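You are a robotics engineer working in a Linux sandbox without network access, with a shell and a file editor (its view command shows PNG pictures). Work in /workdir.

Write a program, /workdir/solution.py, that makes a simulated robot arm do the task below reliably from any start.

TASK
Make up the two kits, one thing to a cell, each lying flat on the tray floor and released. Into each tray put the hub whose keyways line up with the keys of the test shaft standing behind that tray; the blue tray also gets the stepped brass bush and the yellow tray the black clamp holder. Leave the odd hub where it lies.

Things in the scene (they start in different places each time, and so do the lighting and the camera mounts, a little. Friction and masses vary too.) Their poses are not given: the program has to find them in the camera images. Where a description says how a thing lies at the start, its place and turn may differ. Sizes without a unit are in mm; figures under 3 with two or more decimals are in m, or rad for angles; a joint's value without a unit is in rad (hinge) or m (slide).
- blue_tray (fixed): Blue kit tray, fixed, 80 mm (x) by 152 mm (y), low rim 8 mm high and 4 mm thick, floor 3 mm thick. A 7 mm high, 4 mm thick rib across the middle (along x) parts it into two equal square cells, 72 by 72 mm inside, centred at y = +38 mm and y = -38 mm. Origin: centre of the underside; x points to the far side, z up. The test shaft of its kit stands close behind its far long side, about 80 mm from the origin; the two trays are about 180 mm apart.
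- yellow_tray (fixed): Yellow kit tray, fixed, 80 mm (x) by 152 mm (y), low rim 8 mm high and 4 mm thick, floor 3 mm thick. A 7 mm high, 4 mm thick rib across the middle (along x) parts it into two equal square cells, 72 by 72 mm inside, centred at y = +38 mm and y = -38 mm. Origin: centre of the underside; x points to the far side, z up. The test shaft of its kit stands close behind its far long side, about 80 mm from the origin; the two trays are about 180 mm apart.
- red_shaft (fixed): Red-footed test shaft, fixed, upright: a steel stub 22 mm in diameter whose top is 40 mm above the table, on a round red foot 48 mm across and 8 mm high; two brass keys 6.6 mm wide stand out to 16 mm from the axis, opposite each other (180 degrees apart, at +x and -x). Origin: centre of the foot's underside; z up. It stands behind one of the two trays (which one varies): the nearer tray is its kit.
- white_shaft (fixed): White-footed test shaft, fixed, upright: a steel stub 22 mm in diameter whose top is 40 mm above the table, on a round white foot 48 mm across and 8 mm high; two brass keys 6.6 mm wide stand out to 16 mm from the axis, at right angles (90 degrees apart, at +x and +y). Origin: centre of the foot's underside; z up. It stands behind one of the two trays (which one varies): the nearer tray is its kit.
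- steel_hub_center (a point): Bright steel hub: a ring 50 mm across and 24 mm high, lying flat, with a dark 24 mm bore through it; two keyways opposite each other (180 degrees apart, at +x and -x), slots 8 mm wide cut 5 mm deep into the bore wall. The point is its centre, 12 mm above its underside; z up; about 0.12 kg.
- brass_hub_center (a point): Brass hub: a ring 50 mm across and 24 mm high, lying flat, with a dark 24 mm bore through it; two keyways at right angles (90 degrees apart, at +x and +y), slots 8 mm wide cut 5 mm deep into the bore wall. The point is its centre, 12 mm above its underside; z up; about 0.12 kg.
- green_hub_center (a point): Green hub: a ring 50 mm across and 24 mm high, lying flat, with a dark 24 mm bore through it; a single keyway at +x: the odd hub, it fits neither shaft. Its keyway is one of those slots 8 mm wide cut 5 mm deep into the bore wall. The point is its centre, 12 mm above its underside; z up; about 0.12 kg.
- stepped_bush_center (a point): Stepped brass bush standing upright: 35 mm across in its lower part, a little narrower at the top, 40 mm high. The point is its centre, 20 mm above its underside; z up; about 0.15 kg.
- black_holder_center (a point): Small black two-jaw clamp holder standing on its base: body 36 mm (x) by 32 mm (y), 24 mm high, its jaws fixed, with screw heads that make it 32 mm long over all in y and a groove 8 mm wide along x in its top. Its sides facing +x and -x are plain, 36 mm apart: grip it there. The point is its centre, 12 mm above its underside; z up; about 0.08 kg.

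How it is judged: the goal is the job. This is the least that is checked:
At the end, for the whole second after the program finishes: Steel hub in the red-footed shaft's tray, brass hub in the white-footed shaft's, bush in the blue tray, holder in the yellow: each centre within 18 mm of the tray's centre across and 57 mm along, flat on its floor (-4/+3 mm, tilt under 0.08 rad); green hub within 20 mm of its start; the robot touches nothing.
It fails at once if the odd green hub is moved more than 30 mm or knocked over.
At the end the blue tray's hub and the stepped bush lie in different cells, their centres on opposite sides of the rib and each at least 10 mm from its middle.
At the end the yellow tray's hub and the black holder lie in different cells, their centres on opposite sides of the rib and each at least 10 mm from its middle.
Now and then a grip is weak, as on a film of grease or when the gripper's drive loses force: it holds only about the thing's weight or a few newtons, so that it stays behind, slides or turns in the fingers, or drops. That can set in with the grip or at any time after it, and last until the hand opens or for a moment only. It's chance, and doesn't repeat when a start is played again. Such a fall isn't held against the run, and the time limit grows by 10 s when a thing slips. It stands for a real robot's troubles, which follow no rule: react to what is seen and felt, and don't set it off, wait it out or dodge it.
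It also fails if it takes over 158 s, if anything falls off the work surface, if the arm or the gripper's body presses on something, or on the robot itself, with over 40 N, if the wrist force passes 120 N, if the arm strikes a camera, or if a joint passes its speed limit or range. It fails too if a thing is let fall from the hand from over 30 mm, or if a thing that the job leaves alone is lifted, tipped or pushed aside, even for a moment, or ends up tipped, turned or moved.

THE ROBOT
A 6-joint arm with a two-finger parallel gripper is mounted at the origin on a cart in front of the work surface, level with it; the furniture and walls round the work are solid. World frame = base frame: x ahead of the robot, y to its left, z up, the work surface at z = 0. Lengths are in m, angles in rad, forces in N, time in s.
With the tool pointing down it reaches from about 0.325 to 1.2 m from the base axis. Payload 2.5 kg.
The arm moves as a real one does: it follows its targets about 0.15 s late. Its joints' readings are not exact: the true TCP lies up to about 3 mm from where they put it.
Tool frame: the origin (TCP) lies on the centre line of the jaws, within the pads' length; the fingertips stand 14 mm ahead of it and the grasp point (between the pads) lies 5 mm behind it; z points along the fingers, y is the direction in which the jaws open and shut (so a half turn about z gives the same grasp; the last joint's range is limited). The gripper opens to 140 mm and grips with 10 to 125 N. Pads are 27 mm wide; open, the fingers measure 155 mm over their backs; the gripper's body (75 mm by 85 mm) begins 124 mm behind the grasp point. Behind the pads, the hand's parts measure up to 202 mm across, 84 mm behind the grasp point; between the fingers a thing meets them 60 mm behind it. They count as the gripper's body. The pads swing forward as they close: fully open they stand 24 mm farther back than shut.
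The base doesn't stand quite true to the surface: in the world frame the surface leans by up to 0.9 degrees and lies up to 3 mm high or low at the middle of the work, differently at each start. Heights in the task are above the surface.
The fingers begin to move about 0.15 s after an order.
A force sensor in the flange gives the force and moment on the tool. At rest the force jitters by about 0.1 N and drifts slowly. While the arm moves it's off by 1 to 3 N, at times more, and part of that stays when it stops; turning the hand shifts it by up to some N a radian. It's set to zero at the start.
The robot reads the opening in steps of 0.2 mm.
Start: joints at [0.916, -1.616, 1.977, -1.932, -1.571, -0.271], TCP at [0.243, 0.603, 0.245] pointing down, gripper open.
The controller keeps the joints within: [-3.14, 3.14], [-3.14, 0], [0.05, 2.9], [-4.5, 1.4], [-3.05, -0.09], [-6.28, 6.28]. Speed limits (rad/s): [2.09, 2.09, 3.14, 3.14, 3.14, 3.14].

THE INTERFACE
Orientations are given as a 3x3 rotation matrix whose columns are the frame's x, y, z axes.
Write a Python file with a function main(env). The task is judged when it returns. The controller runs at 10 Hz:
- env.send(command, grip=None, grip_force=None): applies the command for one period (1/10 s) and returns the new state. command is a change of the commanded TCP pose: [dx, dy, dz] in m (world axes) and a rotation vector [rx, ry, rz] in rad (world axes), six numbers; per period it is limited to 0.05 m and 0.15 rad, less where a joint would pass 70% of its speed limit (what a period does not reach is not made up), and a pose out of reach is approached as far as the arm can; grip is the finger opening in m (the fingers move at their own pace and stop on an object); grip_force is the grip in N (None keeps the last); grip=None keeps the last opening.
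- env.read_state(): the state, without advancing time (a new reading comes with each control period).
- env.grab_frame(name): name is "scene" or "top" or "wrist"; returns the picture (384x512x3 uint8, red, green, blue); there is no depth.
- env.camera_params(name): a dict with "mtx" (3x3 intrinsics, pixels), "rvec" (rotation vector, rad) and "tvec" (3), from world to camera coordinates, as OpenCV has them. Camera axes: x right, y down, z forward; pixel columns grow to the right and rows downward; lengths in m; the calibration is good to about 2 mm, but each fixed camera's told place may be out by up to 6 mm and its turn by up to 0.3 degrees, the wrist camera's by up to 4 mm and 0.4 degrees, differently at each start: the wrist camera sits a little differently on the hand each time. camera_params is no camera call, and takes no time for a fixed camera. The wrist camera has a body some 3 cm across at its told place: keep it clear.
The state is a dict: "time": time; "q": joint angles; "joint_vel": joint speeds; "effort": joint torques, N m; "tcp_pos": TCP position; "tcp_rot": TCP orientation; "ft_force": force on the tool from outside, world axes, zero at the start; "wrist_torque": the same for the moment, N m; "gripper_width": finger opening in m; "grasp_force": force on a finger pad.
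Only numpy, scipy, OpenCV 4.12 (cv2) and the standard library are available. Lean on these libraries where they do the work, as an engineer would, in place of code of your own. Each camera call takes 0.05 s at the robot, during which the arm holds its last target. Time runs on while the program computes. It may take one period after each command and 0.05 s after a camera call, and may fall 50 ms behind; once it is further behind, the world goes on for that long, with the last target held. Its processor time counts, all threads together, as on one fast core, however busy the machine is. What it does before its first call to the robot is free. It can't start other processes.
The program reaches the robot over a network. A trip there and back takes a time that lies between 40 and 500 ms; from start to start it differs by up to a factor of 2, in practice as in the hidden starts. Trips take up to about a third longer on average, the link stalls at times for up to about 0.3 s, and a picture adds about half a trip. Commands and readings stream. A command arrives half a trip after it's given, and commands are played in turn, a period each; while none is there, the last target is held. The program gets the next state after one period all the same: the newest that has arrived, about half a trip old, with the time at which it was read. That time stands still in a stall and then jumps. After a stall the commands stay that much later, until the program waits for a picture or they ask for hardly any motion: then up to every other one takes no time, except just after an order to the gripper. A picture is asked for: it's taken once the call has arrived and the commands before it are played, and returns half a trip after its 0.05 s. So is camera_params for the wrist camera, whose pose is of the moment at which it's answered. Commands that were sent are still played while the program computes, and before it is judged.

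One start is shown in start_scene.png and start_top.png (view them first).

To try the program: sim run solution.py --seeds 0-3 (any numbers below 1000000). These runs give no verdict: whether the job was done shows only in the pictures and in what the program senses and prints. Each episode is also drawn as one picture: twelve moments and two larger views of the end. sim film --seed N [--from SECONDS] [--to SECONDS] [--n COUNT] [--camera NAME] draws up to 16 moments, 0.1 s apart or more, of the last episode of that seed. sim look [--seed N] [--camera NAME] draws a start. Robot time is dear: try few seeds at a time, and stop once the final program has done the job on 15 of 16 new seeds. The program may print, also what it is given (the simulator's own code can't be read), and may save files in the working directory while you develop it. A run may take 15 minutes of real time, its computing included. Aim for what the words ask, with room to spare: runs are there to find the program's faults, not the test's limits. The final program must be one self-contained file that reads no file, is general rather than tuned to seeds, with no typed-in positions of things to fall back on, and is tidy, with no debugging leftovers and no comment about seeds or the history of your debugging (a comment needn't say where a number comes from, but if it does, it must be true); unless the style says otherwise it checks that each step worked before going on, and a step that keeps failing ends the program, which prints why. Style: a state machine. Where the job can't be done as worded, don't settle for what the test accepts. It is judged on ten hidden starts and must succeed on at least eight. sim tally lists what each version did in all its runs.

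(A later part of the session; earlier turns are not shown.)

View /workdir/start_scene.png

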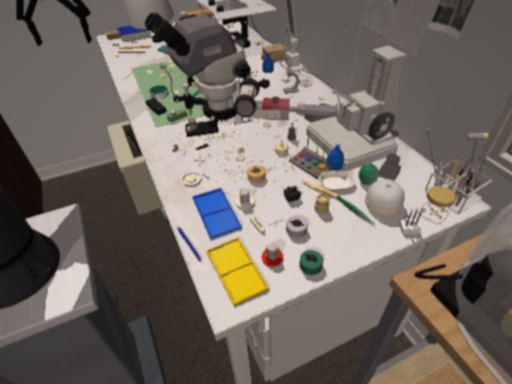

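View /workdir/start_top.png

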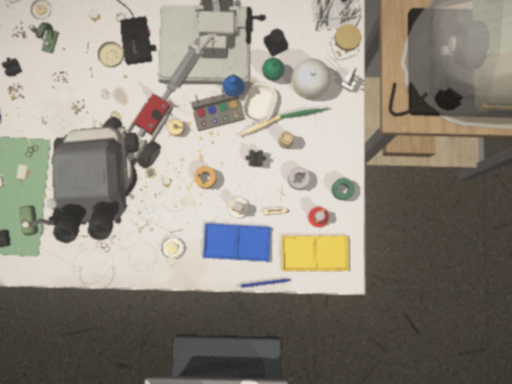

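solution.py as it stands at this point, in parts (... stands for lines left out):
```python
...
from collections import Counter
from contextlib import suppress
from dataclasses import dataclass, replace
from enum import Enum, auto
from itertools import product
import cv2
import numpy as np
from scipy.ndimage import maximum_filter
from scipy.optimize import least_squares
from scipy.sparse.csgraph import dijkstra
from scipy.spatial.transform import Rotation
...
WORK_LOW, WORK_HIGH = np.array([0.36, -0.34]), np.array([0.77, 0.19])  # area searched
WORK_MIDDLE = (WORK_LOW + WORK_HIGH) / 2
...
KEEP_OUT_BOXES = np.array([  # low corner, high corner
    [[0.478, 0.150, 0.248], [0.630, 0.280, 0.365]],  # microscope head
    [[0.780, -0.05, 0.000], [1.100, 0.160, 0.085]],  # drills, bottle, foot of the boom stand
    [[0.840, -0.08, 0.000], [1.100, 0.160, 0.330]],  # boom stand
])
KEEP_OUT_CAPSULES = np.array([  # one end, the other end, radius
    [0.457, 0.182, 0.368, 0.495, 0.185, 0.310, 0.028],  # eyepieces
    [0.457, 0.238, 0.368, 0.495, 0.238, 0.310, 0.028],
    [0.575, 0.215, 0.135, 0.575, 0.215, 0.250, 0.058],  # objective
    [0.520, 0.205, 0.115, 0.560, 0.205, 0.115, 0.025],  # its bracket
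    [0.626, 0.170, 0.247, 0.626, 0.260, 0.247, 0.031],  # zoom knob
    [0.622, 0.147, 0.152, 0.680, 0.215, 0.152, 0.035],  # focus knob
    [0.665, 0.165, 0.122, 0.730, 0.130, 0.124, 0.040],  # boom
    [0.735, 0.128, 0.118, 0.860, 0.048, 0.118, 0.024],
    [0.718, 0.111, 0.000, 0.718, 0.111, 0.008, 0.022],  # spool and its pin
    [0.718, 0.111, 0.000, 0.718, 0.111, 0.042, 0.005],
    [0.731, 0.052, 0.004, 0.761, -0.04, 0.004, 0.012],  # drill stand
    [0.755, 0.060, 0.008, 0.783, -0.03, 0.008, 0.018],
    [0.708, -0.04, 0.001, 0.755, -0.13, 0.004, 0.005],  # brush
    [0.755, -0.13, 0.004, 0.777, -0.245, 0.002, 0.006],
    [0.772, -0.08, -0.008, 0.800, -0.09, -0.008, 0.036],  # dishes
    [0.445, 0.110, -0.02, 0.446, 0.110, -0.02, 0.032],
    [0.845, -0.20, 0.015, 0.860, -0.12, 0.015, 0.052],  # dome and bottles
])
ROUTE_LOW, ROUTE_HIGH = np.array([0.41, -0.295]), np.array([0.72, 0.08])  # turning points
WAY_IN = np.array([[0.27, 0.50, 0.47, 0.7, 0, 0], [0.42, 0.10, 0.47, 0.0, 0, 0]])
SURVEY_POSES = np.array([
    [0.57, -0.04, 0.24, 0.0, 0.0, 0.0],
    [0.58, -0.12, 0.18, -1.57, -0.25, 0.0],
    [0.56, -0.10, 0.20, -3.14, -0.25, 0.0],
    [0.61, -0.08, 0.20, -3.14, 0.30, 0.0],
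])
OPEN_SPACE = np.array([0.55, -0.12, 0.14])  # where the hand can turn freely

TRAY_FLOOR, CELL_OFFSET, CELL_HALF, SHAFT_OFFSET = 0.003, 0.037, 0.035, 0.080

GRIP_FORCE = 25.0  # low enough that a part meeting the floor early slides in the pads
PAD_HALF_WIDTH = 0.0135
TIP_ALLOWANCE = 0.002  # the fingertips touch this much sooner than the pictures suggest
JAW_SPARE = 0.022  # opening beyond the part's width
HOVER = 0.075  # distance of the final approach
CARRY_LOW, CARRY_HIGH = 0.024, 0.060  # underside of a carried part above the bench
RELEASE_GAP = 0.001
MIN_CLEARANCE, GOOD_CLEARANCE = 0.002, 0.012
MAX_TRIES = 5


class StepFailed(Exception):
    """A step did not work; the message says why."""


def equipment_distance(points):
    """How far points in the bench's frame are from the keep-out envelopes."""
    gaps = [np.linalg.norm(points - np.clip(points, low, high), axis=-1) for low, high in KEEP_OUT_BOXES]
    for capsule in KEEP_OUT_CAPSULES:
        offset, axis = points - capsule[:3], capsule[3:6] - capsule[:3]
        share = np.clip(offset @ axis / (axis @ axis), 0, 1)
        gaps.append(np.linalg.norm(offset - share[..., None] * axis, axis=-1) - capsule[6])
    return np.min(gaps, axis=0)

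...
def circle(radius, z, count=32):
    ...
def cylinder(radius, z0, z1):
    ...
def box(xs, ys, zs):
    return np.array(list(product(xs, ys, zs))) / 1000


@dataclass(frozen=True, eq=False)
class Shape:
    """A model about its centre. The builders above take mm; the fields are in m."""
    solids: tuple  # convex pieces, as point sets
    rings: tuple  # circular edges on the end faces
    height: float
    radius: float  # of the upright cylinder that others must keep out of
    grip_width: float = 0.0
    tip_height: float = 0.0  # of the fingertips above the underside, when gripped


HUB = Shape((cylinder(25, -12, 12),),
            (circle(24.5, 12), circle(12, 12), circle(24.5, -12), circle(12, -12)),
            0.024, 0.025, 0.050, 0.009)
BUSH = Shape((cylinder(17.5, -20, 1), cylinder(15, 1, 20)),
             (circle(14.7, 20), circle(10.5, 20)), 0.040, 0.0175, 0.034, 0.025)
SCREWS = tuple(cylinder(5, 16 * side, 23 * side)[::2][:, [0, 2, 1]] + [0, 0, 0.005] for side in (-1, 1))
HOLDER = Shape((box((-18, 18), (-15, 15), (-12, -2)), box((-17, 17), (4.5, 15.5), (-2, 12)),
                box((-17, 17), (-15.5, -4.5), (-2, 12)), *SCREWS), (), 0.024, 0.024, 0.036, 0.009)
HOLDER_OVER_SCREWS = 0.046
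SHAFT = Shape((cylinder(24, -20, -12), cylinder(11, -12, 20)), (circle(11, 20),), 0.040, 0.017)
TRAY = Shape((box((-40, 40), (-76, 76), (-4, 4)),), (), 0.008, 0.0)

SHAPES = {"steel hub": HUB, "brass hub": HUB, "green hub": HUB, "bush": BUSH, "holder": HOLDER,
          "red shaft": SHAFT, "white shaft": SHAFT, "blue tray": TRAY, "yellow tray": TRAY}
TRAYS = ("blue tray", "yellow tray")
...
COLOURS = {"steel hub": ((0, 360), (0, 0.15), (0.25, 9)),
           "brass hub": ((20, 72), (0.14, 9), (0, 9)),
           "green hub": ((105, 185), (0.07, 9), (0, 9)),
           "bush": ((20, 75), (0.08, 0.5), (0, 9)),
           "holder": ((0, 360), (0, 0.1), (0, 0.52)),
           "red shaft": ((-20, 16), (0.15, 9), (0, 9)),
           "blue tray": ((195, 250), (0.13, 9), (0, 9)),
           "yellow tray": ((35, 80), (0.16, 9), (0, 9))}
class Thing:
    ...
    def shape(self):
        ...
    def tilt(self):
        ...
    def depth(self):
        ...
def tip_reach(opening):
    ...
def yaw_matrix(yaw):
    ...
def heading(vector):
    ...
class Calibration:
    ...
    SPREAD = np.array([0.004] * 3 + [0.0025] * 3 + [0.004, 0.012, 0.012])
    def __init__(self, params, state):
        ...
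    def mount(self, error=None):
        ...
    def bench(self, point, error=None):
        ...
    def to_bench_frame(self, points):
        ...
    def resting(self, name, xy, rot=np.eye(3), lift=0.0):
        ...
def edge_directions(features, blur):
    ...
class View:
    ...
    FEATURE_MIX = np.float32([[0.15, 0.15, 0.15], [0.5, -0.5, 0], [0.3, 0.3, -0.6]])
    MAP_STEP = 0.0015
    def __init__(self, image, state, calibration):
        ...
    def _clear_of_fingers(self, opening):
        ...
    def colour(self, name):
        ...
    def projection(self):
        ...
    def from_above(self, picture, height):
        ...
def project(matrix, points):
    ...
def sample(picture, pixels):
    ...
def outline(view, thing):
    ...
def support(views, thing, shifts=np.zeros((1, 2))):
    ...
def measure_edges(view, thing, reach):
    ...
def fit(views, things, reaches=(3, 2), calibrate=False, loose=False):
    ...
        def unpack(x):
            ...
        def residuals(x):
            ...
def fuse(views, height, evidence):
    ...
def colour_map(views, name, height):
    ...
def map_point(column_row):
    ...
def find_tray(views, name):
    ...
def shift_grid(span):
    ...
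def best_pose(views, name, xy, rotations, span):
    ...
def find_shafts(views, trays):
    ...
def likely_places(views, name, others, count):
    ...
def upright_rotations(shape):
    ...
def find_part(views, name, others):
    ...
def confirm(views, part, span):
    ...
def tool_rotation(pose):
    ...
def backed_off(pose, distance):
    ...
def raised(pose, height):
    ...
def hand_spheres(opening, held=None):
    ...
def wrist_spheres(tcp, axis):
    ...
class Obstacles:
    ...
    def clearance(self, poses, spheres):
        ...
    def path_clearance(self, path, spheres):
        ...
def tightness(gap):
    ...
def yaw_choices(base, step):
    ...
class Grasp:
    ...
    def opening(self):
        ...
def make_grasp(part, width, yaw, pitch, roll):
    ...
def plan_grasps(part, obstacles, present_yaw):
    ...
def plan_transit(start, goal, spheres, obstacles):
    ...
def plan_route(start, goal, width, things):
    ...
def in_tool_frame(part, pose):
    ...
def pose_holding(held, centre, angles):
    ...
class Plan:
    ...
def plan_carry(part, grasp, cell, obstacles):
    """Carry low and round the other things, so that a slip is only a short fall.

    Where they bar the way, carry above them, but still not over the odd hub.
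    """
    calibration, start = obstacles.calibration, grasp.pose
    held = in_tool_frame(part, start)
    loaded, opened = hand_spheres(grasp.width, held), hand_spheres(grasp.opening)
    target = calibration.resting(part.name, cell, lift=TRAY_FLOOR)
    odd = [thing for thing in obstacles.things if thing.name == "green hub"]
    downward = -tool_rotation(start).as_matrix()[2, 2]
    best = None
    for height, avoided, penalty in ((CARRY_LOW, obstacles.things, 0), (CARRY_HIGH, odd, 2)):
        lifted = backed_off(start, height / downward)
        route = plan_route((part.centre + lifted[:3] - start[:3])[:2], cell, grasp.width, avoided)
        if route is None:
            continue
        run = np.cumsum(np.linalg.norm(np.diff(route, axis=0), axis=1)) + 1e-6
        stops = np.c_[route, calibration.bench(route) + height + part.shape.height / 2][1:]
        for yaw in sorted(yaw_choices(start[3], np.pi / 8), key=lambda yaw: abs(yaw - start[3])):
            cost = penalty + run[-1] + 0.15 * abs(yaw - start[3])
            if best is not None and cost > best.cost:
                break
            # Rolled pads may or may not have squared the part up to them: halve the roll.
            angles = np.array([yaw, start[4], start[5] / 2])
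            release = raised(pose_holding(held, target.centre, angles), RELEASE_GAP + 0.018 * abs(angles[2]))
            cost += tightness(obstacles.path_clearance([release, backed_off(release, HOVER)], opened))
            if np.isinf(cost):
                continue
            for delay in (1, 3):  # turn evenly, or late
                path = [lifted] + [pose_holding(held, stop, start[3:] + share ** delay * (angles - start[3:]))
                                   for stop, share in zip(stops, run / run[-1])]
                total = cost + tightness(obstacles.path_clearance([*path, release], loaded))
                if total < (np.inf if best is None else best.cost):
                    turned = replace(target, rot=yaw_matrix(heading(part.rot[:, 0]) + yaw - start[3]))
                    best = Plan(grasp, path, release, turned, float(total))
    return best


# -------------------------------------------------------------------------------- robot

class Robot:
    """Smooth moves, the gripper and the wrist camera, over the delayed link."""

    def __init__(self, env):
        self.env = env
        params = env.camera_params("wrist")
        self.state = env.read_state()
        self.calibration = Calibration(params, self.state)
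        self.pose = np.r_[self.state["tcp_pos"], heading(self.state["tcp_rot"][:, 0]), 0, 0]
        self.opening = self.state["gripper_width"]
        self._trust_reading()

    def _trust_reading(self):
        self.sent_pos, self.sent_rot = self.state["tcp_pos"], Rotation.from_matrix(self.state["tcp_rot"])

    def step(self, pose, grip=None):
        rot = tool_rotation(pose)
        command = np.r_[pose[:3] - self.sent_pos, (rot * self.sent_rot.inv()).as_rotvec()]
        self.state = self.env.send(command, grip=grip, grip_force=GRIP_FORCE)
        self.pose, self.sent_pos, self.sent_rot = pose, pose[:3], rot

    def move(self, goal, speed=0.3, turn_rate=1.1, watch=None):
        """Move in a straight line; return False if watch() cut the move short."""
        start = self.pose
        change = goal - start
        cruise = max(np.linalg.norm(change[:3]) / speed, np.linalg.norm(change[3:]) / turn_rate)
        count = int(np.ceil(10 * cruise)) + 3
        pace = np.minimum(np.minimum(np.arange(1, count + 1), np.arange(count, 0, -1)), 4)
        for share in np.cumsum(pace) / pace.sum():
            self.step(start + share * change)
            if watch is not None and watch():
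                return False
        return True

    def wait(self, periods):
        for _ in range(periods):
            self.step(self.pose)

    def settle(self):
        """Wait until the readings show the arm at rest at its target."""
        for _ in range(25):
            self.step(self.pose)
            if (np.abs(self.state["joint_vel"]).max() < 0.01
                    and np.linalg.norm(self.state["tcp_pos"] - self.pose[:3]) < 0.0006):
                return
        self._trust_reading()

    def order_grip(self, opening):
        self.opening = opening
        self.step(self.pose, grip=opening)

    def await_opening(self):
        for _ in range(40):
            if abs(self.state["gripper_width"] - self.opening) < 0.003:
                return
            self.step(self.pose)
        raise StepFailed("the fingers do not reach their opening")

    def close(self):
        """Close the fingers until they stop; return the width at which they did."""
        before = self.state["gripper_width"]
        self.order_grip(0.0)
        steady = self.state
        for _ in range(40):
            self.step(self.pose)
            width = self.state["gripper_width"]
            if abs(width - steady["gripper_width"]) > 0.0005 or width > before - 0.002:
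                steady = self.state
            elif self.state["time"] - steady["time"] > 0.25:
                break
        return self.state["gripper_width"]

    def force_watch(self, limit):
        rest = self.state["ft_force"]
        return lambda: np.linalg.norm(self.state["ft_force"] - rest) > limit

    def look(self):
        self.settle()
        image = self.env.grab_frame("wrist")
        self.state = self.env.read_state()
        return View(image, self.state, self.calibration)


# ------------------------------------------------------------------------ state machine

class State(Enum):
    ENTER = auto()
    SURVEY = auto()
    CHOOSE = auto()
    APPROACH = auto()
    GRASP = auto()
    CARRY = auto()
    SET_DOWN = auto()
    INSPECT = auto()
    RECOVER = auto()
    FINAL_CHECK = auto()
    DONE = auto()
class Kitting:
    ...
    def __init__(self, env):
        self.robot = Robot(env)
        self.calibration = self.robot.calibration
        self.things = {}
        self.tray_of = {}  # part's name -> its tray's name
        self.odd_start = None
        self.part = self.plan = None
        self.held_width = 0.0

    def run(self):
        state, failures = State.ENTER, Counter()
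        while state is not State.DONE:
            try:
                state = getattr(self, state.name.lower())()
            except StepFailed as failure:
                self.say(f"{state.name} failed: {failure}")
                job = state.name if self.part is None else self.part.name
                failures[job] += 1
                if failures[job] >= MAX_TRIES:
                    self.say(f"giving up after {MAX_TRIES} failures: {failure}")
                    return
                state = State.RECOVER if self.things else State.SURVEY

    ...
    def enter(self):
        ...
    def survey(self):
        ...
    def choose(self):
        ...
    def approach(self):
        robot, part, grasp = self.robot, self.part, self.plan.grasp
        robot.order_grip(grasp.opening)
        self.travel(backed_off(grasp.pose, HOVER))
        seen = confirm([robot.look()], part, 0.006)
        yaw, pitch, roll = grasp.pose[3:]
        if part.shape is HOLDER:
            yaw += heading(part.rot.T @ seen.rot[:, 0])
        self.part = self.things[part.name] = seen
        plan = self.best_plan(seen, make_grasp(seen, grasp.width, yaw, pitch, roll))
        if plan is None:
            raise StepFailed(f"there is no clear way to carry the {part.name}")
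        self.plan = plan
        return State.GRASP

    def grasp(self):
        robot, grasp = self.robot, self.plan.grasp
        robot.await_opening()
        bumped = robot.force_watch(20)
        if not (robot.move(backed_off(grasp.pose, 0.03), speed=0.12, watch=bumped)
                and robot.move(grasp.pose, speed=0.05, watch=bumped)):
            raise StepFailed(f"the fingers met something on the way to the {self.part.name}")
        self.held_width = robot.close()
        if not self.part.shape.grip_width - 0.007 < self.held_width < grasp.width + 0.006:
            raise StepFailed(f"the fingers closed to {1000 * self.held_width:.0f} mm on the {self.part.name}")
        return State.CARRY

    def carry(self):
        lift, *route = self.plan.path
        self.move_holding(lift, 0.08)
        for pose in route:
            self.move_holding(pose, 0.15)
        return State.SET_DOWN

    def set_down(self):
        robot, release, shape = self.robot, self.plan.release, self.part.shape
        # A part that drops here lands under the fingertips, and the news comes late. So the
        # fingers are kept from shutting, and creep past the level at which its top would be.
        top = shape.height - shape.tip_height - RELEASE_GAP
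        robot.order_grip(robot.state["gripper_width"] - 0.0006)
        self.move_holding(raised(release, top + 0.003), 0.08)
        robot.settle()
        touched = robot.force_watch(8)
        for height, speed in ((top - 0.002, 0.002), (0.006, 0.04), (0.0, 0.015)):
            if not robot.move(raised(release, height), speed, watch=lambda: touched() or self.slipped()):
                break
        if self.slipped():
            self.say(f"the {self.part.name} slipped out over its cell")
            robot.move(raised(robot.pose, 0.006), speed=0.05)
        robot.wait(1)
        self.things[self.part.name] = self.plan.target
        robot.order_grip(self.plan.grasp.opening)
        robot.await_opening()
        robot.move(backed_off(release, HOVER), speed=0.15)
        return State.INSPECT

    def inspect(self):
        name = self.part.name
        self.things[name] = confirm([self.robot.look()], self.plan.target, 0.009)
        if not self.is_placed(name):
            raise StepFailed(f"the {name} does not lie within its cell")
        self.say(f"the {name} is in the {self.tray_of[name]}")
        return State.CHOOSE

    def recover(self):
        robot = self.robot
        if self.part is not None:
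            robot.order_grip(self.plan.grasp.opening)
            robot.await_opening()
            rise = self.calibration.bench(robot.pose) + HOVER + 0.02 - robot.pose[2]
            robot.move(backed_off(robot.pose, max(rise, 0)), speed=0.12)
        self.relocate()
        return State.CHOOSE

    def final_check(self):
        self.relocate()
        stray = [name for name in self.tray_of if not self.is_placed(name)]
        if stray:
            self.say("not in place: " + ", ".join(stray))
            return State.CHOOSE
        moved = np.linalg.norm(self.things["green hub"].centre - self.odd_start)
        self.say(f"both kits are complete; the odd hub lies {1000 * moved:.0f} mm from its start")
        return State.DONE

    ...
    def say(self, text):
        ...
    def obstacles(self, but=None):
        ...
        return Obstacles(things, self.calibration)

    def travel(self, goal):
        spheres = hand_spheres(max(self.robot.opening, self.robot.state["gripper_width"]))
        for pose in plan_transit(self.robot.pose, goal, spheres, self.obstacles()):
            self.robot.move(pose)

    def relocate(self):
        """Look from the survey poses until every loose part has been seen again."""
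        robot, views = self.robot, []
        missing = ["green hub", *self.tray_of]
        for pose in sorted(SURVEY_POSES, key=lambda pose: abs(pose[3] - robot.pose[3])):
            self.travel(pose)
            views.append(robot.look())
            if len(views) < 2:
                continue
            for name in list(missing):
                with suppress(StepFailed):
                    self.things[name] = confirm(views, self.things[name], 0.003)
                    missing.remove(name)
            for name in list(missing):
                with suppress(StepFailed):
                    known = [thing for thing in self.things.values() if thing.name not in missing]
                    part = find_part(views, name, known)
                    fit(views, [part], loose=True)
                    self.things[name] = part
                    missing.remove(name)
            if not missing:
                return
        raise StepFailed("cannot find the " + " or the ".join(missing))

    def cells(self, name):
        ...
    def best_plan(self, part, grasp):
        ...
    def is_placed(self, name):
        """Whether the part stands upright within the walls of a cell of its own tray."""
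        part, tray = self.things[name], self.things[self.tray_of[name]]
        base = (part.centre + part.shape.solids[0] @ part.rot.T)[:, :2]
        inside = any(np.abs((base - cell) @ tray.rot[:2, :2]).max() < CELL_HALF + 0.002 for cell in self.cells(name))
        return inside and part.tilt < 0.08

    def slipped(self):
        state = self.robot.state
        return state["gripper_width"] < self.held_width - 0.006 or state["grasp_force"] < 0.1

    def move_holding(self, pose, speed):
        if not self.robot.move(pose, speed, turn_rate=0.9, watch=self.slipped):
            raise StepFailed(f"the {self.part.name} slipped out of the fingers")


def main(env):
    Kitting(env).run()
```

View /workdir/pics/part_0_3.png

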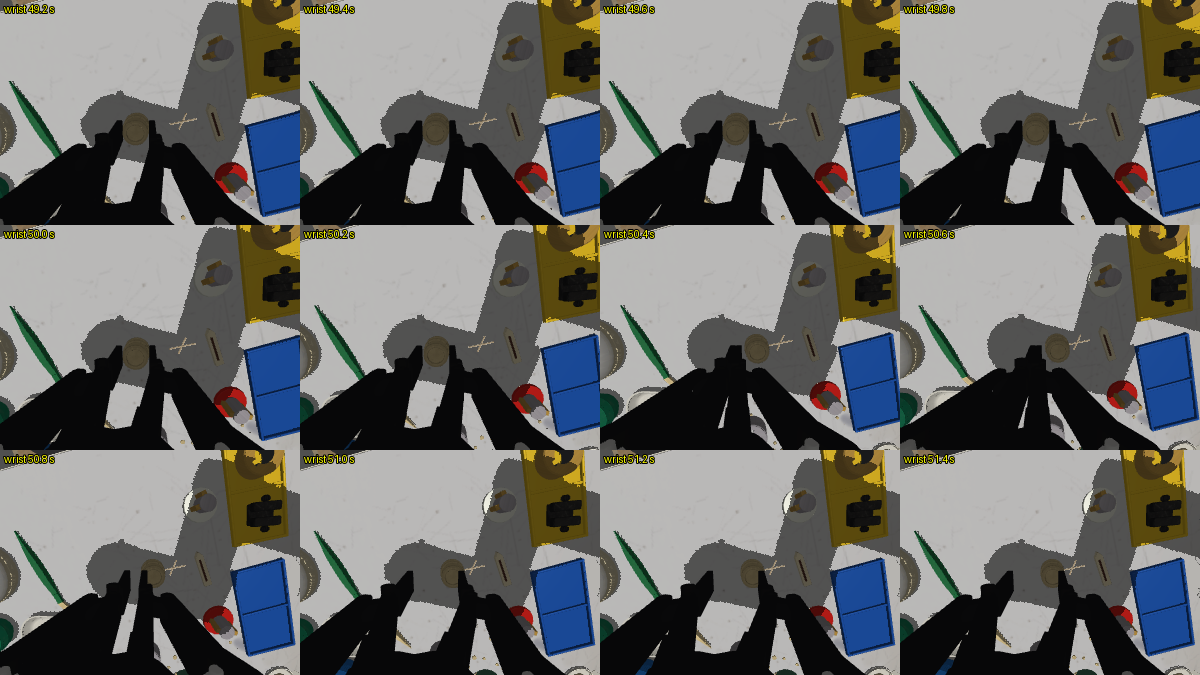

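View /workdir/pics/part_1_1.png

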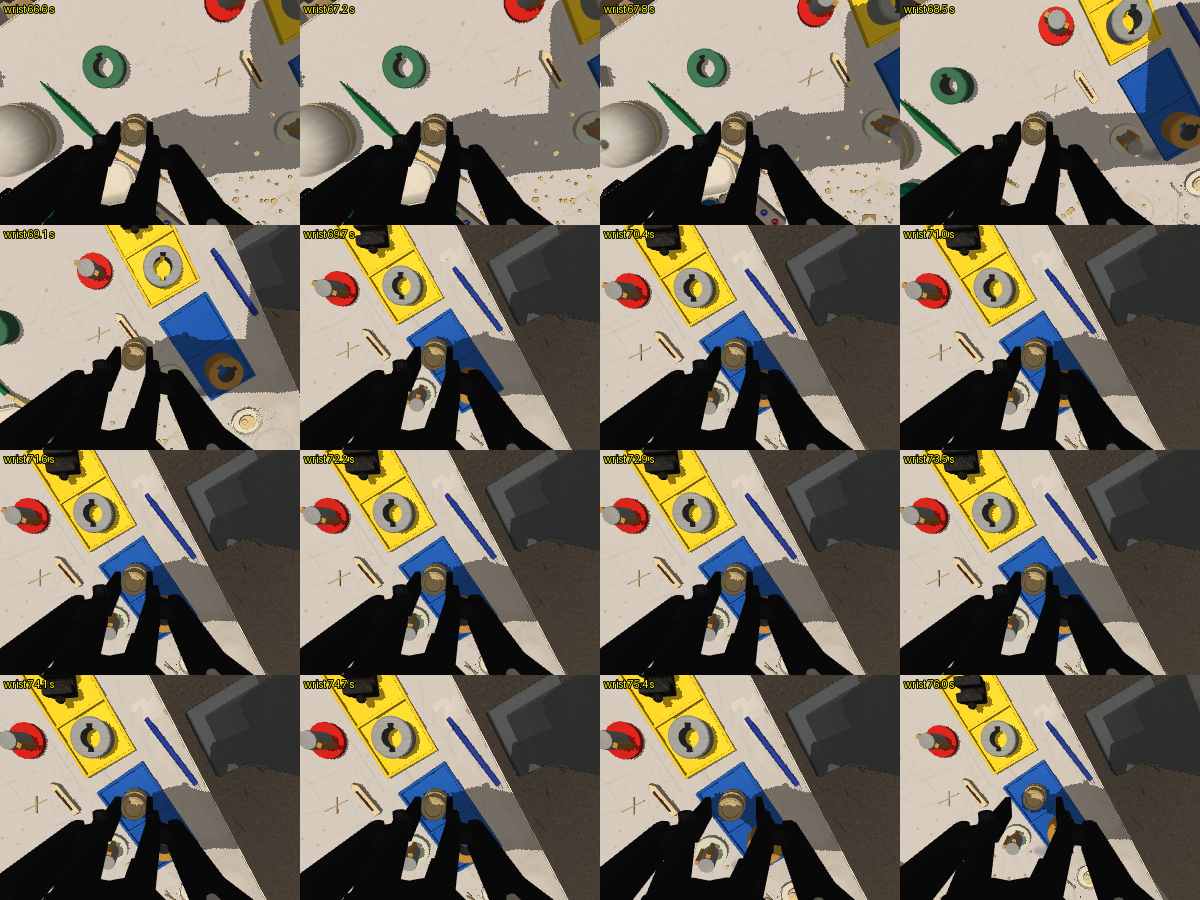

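```bash
cd /workdir; python3 - <<'E'
t=open('solution.py').read()
t=t.replace("0.050, 0.009)","0.050, 0.011)").replace("0.036, 0.009)","0.036, 0.011)")
t=t.replace("GRIP_FORCE = 25.0  # low enough that a part meeting the floor early slides in the pads","GRIP_FORCE = 25.0")
a=t.index("        self.held_width = robot.close()");b=t.index("    def inspect")
t=t[:a]+'''        width = robot.close()
        if not self.part.shape.grip_width - 0.007 < width < grasp.width + 0.006:
            raise StepFailed(f"the fingers closed to {1000 * width:.0f} mm on the {self.part.name}")
        if robot.state["grasp_force"] < 0.7 * GRIP_FORCE:
            raise GripWeak(f"the grip on the {self.part.name} is only {robot.state['grasp_force']:.0f} N")
        # Fingers that snapped shut behind a slipping part would flick it away.
        robot.order_grip(width - 0.001 - 0.015 * abs(grasp.pose[5]))
        return State.CARRY

    def regrip(self):
        self.robot.order_grip(self.plan.grasp.opening)
        self.robot.await_opening()
        return State.APPROACH

    def carry(self):
        lift, *route = self.plan.path
        self.move_holding(lift, 0.08)
        for pose in route:
            self.move_holding(pose, 0.15)
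        return State.SET_DOWN

    def set_down(self):
        robot, release, shape = self.robot, self.plan.release, self.part.shape
        # The arm is stiff and the readings come late, so the last stretch is slow: the part may
        # hang low after a slip. It is slowest where the fingertips would meet a dropped part.
        top = shape.height - shape.tip_height - RELEASE_GAP
        self.move_holding(raised(release, top + 0.003), 0.08)
        robot.settle()
        touched = robot.force_watch(5)
        for height, speed in ((top - 0.002, 0.002), (0.0, 0.004)):
            if not robot.move(raised(release, height), speed, watch=lambda: touched() or self.slipped()):
                self.say(f"the {self.part.name} " + ("slipped out over" if self.slipped() else "touched down early in")
                         + " its cell")
                overshoot = robot.state["tcp_pos"][2] - robot.pose[2]
                robot.move(raised(robot.pose, overshoot + 0.003 * self.slipped()), speed=0.05)
                break
        robot.wait(1)
        self.things[self.part.name] = self.plan.target
        robot.order_grip(self.plan.grasp.opening)
        robot.await_opening()
        robot.move(backed_off(robot.pose, HOVER), speed=0.15)
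        return State.INSPECT

'''+t[b:]
a=t.index("    def slipped");b=t.index("def main")
t=t[:a]+'''    def slipped(self):
        return self.robot.state["grasp_force"] < 0.3

    def move_holding(self, pose, speed):
        while not self.robot.move(pose, speed, turn_rate=0.9, watch=self.slipped):
            self.robot.settle()
            if self.slipped():
                raise StepFailed(f"the {self.part.name} slipped out of the fingers")


'''+t[b:]
t=t.replace("        self.held_width = 0.0\n","")
t=t.replace('''says why."""
''','''says why."""


class GripWeak(StepFailed):
    """The fingers are on the part but do not press on it as they should."""
''')
t=t.replace("    CARRY = auto()","    REGRIP = auto()\n    CARRY = auto()")
t=t.replace('''                state = State.RECOVER if self.things else State.SURVEY''','''                if isinstance(failure, GripWeak):
                    state = State.REGRIP
                else:
                    state = State.RECOVER if self.things else State.SURVEY''')
t=t.replace('''        self.relocate()
        return State.CHOOSE''','''        self.relocate(lost=self.part)
        return State.CHOOSE''')
t=t.replace('''    def relocate(self):
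        """Look from the survey poses until every loose part has been seen again."""''','''    def relocate(self, lost=None):
        """Look from the survey poses until every loose part has been seen again.

        A part is looked for where it was last, unless it is the lost one, and then everywhere.
        """''')
t=t.replace('''            for name in list(missing):
                with suppress(StepFailed):
                    self.things[name] = confirm(views, self.things[name], 0.003)''','''            for name in [name for name in missing if lost is None or name != lost.name]:
                with suppress(StepFailed):
                    self.things[name] = confirm(views, self.things[name], 0.009)''')
t=t.replace('''                    self.things[name] = part
''','''                    part.centre[2] = max(part.centre[2], self.calibration.bench(part.centre) + part.shape.height / 2)
                    self.things[name] = part
''')
t=t.replace("        self.part = self.things[part.name] = seen\n","        self.part = self.things[part.name] = seen\n")
open('solution.py','w').write(t)
E
cat solution.py hook.py > dev.py; sim run dev.py --seeds 20-25 > o.txt; cat > f.sh <<'E'
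grep -v -e printed -e "cal \[" -e "('blue tray" -e drawn -e "is in the" $1 | cut -c1-170
E
sh f.sh o.txt
```

```text
seed 20: ran (105.78 s, 1.6 s of it while the program computed)
  peaks (forces smoothed over 0.04 s; joint_speed as a share of its limit): {'wrist_N': 7.16, 'joint_speed': 0.44}
    d/r_945222.pkl
    [ 14.3 s] kits: {'steel hub': 'blue tray', 'brass hub': 'yellow tray', 'bush': 'blue tray', 'holder': 'yellow tray'}
       confirm steel hub [-0.4 -0.  -0. ] [0.71]
       grasp t=20.4 w=48.7 gf=0..25 dF=[1. 1. 6.] steel hub ang [-180.    0.    0.] legs 3 cost 0.22
       carry t=23.5 w=48.5 gf=24..25 dF=[3. 2. 8.] 
       set_down t=31.9 w=72.0 gf=0..25 dF=[1. 2. 2.] 
       confirm steel hub [ 0.3 -0.6  0. ] [0.91]
       confirm bush [-0.2  1.   0. ] [0.78]
       grasp t=39.2 w=33.1 gf=0..25 dF=[2. 2. 5.] bush ang [-180.    0.    0.] legs 2 cost 0.26
       carry t=42.3 w=33.1 gf=25..25 dF=[2. 2. 7.] 
       set_down t=51.1 w=56.0 gf=0..25 dF=[2. 2. 2.] 
       confirm bush [ 0.1 -0.6  0. ] [0.82]
       confirm holder [-1.8 -1.7 -0. ] [0.72]
       grasp t=58.1 w=34.6 gf=0..26 dF=[1. 1. 6.] holder ang [-210.    0.    0.] legs 4 cost 0.34
       carry t=62.5 w=34.5 gf=25..26 dF=[2. 1. 7.] 
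       set_down t=71.1 w=57.9 gf=0..26 dF=[1. 2. 6.] 
       confirm holder [-0.  -0.6  0. ] [0.74]
       confirm brass hub [-1.2  0.   0. ] [0.9]
       grasp t=78.2 w=48.9 gf=0..25 dF=[1. 1. 6.] brass hub ang [-210.    0.    0.] legs 1 cost 0.31
    [ 78.2 s] GRASP failed: the grip on the brass hub is only 7 N
       confirm brass hub [ 0.1 -0.2  0. ] [0.91]
       grasp t=83.7 w=47.7 gf=0..26 dF=[1. 1. 5.] brass hub ang [-210.    0.    0.] legs 1 cost 0.31
       carry t=86.3 w=47.7 gf=13..26 dF=[2. 1. 7.] 
       set_down t=94.7 w=72.0 gf=0..26 dF=[2. 2. 6.] 
       confirm brass hub [ 0.1 -0.8  0. ] [0.84]
       confirm FAIL green hub 0.24
    [104.3 s] both kits are complete; the odd hub lies 0 mm from its start
seed 21: ran (112.87 s, 2.18 s of it while the program computed)
  peaks (forces smoothed over 0.04 s; joint_speed as a share of its limit): {'wrist_N': 7.06, 'joint_speed': 0.45}
    d/r_1057045.pkl
    [ 12.8 s] kits: {'steel hub': 'blue tray', 'brass hub': 'yellow tray', 'bush': 'blue tray', 'holder': 'yellow tray'}
       confirm holder [ 0.1 -0.9 -0. ] [0.73]
       grasp t=18.8 w=34.6 gf=0..26 dF=[1. 1. 4.] holder ang [-148.    0.    0.] legs 3 cost 0.15
       carry t=21.6 w=34.5 gf=25..26 dF=[2. 2. 6.] 
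       set_down t=29.6 w=57.9 gf=0..25 dF=[1. 2. 1.] 
       confirm holder [-0.  -0.4  0. ] [0.73]
       confirm bush [-0.4  0.7 -0. ] [0.82]
       grasp t=35.9 w=33.1 gf=0..25 dF=[1. 1. 5.] bush ang [-150.    0.    0.] legs 4 cost 0.17
       carry t=38.0 w=32.0 gf=0..25 dF=[2. 1. 8.] 
    [ 38.0 s] CARRY failed: the bush slipped out of the fingers
       confirm FAIL brass hub 0.25
       refound [ 0.586  -0.2658  0.0215] tilt 0.06
       confirm bush [-0.1  1.2 -0. ] [0.84]
       grasp t=51.4 w=33.2 gf=0..25 dF=[2. 2. 6.] bush ang [-75.   0.   0.] legs 4 cost 0.15
       carry t=54.4 w=33.1 gf=25..25 dF=[3. 2. 8.] 
       set_down t=62.9 w=56.0 gf=0..25 dF=[1. 1. 3.] 
       confirm bush [ 0.   0.8 -0. ] [0.88]
       confirm steel hub [-1.1  0.7 -0. ] [0.81]
       grasp t=69.1 w=48.9 gf=0..25 dF=[1. 1. 6.] steel hub ang [-75.   0.   0.] legs 4 cost 2.25
    [ 69.1 s] GRASP failed: the grip on the steel hub is only 5 N
       confirm steel hub [0.5 0.7 0. ] [0.83]
       grasp t=74.1 w=47.7 gf=0..25 dF=[1. 1. 5.] steel hub ang [-75.   0.   0.] legs 4 cost 2.25
       carry t=78.3 w=47.7 gf=25..25 dF=[2. 2. 7.] 
       set_down t=87.0 w=72.0 gf=0..25 dF=[1. 2. 1.] 
       confirm steel hub [ 0.4  0.2 -0. ] [0.92]
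       confirm brass hub [-0.7  1.2  0. ] [0.92]
       grasp t=93.0 w=48.4 gf=0..25 dF=[1. 1. 6.] brass hub ang [-75.   0.   0.] legs 3 cost 2.27
       carry t=96.9 w=48.4 gf=25..25 dF=[2. 2. 8.] 
       set_down t=105.5 w=72.0 gf=0..25 dF=[1. 1. 2.] 
       confirm brass hub [0.4 0.2 0. ] [0.86]
    [111.4 s] both kits are complete; the odd hub lies 0 mm from its start
seed 22: ran (97.24 s, 1.85 s of it while the program computed)
  peaks (forces smoothed over 0.04 s; joint_speed as a share of its limit): {'wrist_N': 8.2, 'joint_speed': 0.45}
    d/r_893238.pkl
    [ 13.9 s] kits: {'steel hub': 'yellow tray', 'brass hub': 'blue tray', 'bush': 'blue tray', 'holder': 'yellow tray'}
       confirm holder [-0.1  0.2 -0. ] [0.74]
       grasp t=20.4 w=34.6 gf=0..26 dF=[1. 1. 5.] holder ang [-176.    0.    0.] legs 5 cost 0.20
       carry t=24.2 w=34.5 gf=25..26 dF=[3. 1. 7.] 
       set_down t=32.6 w=57.9 gf=0..25 dF=[2. 1. 1.] 
       confirm holder [ 0.  -0.5  0. ] [0.77]
       confirm brass hub [-0.5 -0.1 -0. ] [0.89]
       grasp t=39.4 w=48.5 gf=0..25 dF=[2. 1. 7.] brass hub ang [-180.    0.    0.] legs 5 cost 0.24
       carry t=43.4 w=48.5 gf=25..25 dF=[3. 2. 9.] 
       set_down t=51.7 w=72.0 gf=0..25 dF=[1. 1. 1.] 
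       confirm brass hub [ 0.1 -0.3  0. ] [0.93]
       confirm steel hub [ 0.1  0.5 -0. ] [0.73]
       grasp t=58.3 w=47.9 gf=0..25 dF=[2. 1. 6.] steel hub ang [-150.   -6.    0.] legs 4 cost 0.37
       carry t=62.6 w=47.9 gf=25..25 dF=[4. 1. 9.] 
       set_down t=70.9 w=72.0 gf=0..25 dF=[1. 1. 2.] 
       confirm steel hub [ 0.  -0.6 -0. ] [0.9]
       confirm bush [-1.   0.5 -0. ] [0.83]
       grasp t=77.8 w=33.1 gf=0..25 dF=[2. 2. 5.] bush ang [-120.    0.    0.] legs 1 cost 0.27
       carry t=80.5 w=33.1 gf=25..25 dF=[3. 1. 8.] 
       set_down t=89.1 w=56.0 gf=0..25 dF=[2. 2. 3.] 
       confirm bush [ 0.5  0.2 -0. ] [0.86]
    [ 95.7 s] both kits are complete; the odd hub lies 0 mm from its start
seed 23: ran (92.39 s, 1.73 s of it while the program computed)
  peaks (forces smoothed over 0.04 s; joint_speed as a share of its limit): {'wrist_N': 6.21, 'joint_speed': 0.45}
    d/r_1198299.pkl
    [ 12.8 s] kits: {'steel hub': 'yellow tray', 'brass hub': 'blue tray', 'bush': 'blue tray', 'holder': 'yellow tray'}
       confirm steel hub [-0.4 -1.   0. ] [0.66]
       grasp t=19.5 w=48.0 gf=0..25 dF=[2. 1. 6.] steel hub ang [-120.  -24.    0.] legs 1 cost 0.17
       carry t=21.7 w=47.9 gf=21..25 dF=[2. 2. 8.] 
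       set_down t=29.9 w=72.0 gf=0..23 dF=[1. 1. 3.] 
       confirm steel hub [1.2 0.4 0. ] [0.84]
       confirm brass hub [-0.1  0.6 -0. ] [0.92]
       grasp t=35.9 w=48.7 gf=0..25 dF=[1. 1. 6.] brass hub ang [-120.    0.    0.] legs 4 cost 0.20
       carry t=39.3 w=48.5 gf=25..25 dF=[3. 2. 7.] 
       set_down t=47.4 w=72.0 gf=0..25 dF=[2. 1. 2.] 
       confirm brass hub [0.7 0.  0. ] [0.94]
       confirm bush [-0.4 -0.2 -0. ] [0.78]
       grasp t=53.6 w=33.1 gf=0..25 dF=[1. 1. 6.] bush ang [-120.    0.    0.] legs 3 cost 0.24
       carry t=57.0 w=33.1 gf=25..25 dF=[2. 1. 9.] 
       set_down t=65.6 w=56.0 gf=0..25 dF=[2. 2. 5.] 
       confirm bush [ 0.6 -0.3 -0. ] [0.83]
       confirm holder [-1.   0.6  0. ] [0.72]
       grasp t=71.8 w=34.6 gf=0..25 dF=[1. 1. 4.] holder ang [-148.    0.    0.] legs 2 cost 0.27
       carry t=74.9 w=34.6 gf=25..25 dF=[2. 1. 6.] 
       set_down t=83.0 w=57.9 gf=0..25 dF=[2. 2. 2.] 
       confirm holder [ 0.9 -0.4  0. ] [0.75]
       confirm FAIL green hub 0.06
    [ 91.0 s] both kits are complete; the odd hub lies 0 mm from its start
seed 24: ran (96.88 s, 1.68 s of it while the program computed)
  peaks (forces smoothed over 0.04 s; joint_speed as a share of its limit): {'wrist_N': 7.56, 'joint_speed': 0.45}
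    d/r_675373.pkl
    [ 14.2 s] kits: {'steel hub': 'blue tray', 'brass hub': 'yellow tray', 'bush': 'blue tray', 'holder': 'yellow tray'}
       confirm steel hub [ 0.1 -0.2 -0. ] [0.64]
       grasp t=21.0 w=48.4 gf=0..25 dF=[2. 1. 6.] steel hub ang [-150.  -24.    0.] legs 1 cost 0.23
       carry t=23.2 w=48.2 gf=25..25 dF=[4. 2. 8.] 
       set_down t=31.8 w=72.0 gf=0..25 dF=[2. 1. 2.] 
       confirm steel hub [ 0.3 -0.2  0. ] [0.9]
       confirm holder [-1.1  1.3  0. ] [0.74]
       grasp t=39.0 w=34.6 gf=0..26 dF=[ 4.  4. 24.] holder ang [-97.   0.   0.] legs 5 cost 0.26
       carry t=43.1 w=34.6 gf=25..26 dF=[2. 2. 7.] 
       set_down t=51.6 w=57.9 gf=0..25 dF=[1. 1. 2.] 
       confirm holder [0.5 0.2 0. ] [0.74]
       confirm bush [-1.   0.9  0. ] [0.81]
       grasp t=58.3 w=33.1 gf=0..25 dF=[3. 1. 5.] bush ang [-90.   0.   0.] legs 2 cost 0.28
       carry t=61.3 w=33.1 gf=25..25 dF=[2. 2. 8.] 
       set_down t=70.2 w=56.0 gf=0..25 dF=[2. 1. 2.] 
       confirm bush [0.5 0.5 0. ] [0.83]
       confirm brass hub [-1.  0.  0.] [0.9]
       grasp t=77.2 w=48.0 gf=0..25 dF=[1. 1. 6.] brass hub ang [-90.   0.   0.] legs 2 cost 0.23
       carry t=80.1 w=48.0 gf=25..25 dF=[3. 1. 8.] 
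       set_down t=88.5 w=72.0 gf=0..25 dF=[1. 1. 1.] 
       confirm brass hub [0.3 0.1 0. ] [0.87]
    [ 95.3 s] both kits are complete; the odd hub lies 0 mm from its start
seed 25: ran (96.02 s, 1.77 s of it while the program computed)
  peaks (forces smoothed over 0.04 s; joint_speed as a share of its limit): {'wrist_N': 7.55, 'joint_speed': 0.49}
    d/r_1110905.pkl
    [ 12.8 s] kits: {'steel hub': 'blue tray', 'brass hub': 'yellow tray', 'bush': 'blue tray', 'holder': 'yellow tray'}
       confirm bush [-0.1  0.4 -0. ] [0.82]
       grasp t=18.6 w=33.9 gf=0..25 dF=[1. 1. 5.] bush ang [-180.    0.    0.] legs 4 cost 0.24
    [ 18.6 s] GRASP failed: the grip on the bush is only 12 N
       confirm bush [-0.  -0.4  0. ] [0.83]
       grasp t=23.4 w=33.1 gf=0..26 dF=[ 4.  3. 14.] bush ang [-180.    0.    0.] legs 4 cost 0.24
       carry t=27.0 w=33.1 gf=25..25 dF=[3. 3. 8.] 
       set_down t=35.5 w=56.0 gf=0..25 dF=[2. 1. 3.] 
       confirm bush [ 0.3 -0.2 -0. ] [0.86]
       confirm brass hub [-0.9  0.1 -0. ] [0.91]
       grasp t=41.9 w=47.7 gf=0..26 dF=[2. 2. 5.] brass hub ang [-180.    0.    0.] legs 3 cost 0.25
       carry t=45.2 w=48.2 gf=16..26 dF=[1. 2. 5.] 
       set_down t=53.2 w=72.0 gf=0..16 dF=[2. 1. 2.] 
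       confirm brass hub [ 0.4 -0.3 -0. ] [0.86]
       confirm steel hub [-1.   0.6 -0. ] [0.76]
       grasp t=59.2 w=47.9 gf=0..25 dF=[ 2.  1. 12.] steel hub ang [-180.    0.    0.] legs 2 cost 0.29
       carry t=62.5 w=47.9 gf=25..25 dF=[2. 1. 9.] 
       set_down t=70.6 w=72.0 gf=0..25 dF=[2. 2. 5.] 
       confirm steel hub [ 0.6 -0.4 -0. ] [0.92]
       confirm holder [ 0.6 -2.6  0. ] [0.76]
       grasp t=76.7 w=34.3 gf=0..25 dF=[2. 1. 3.] holder ang [-186.  -40.    0.] legs 3 cost 0.54
       carry t=80.9 w=34.3 gf=25..25 dF=[3. 3. 5.] 
       set_down t=89.1 w=57.9 gf=0..25 dF=[2. 1. 1.] 
       confirm holder [0.1 0.6 0. ] [0.71]
    [ 94.5 s] both kits are complete; the odd hub lies 0 mm from its start
6 run
```

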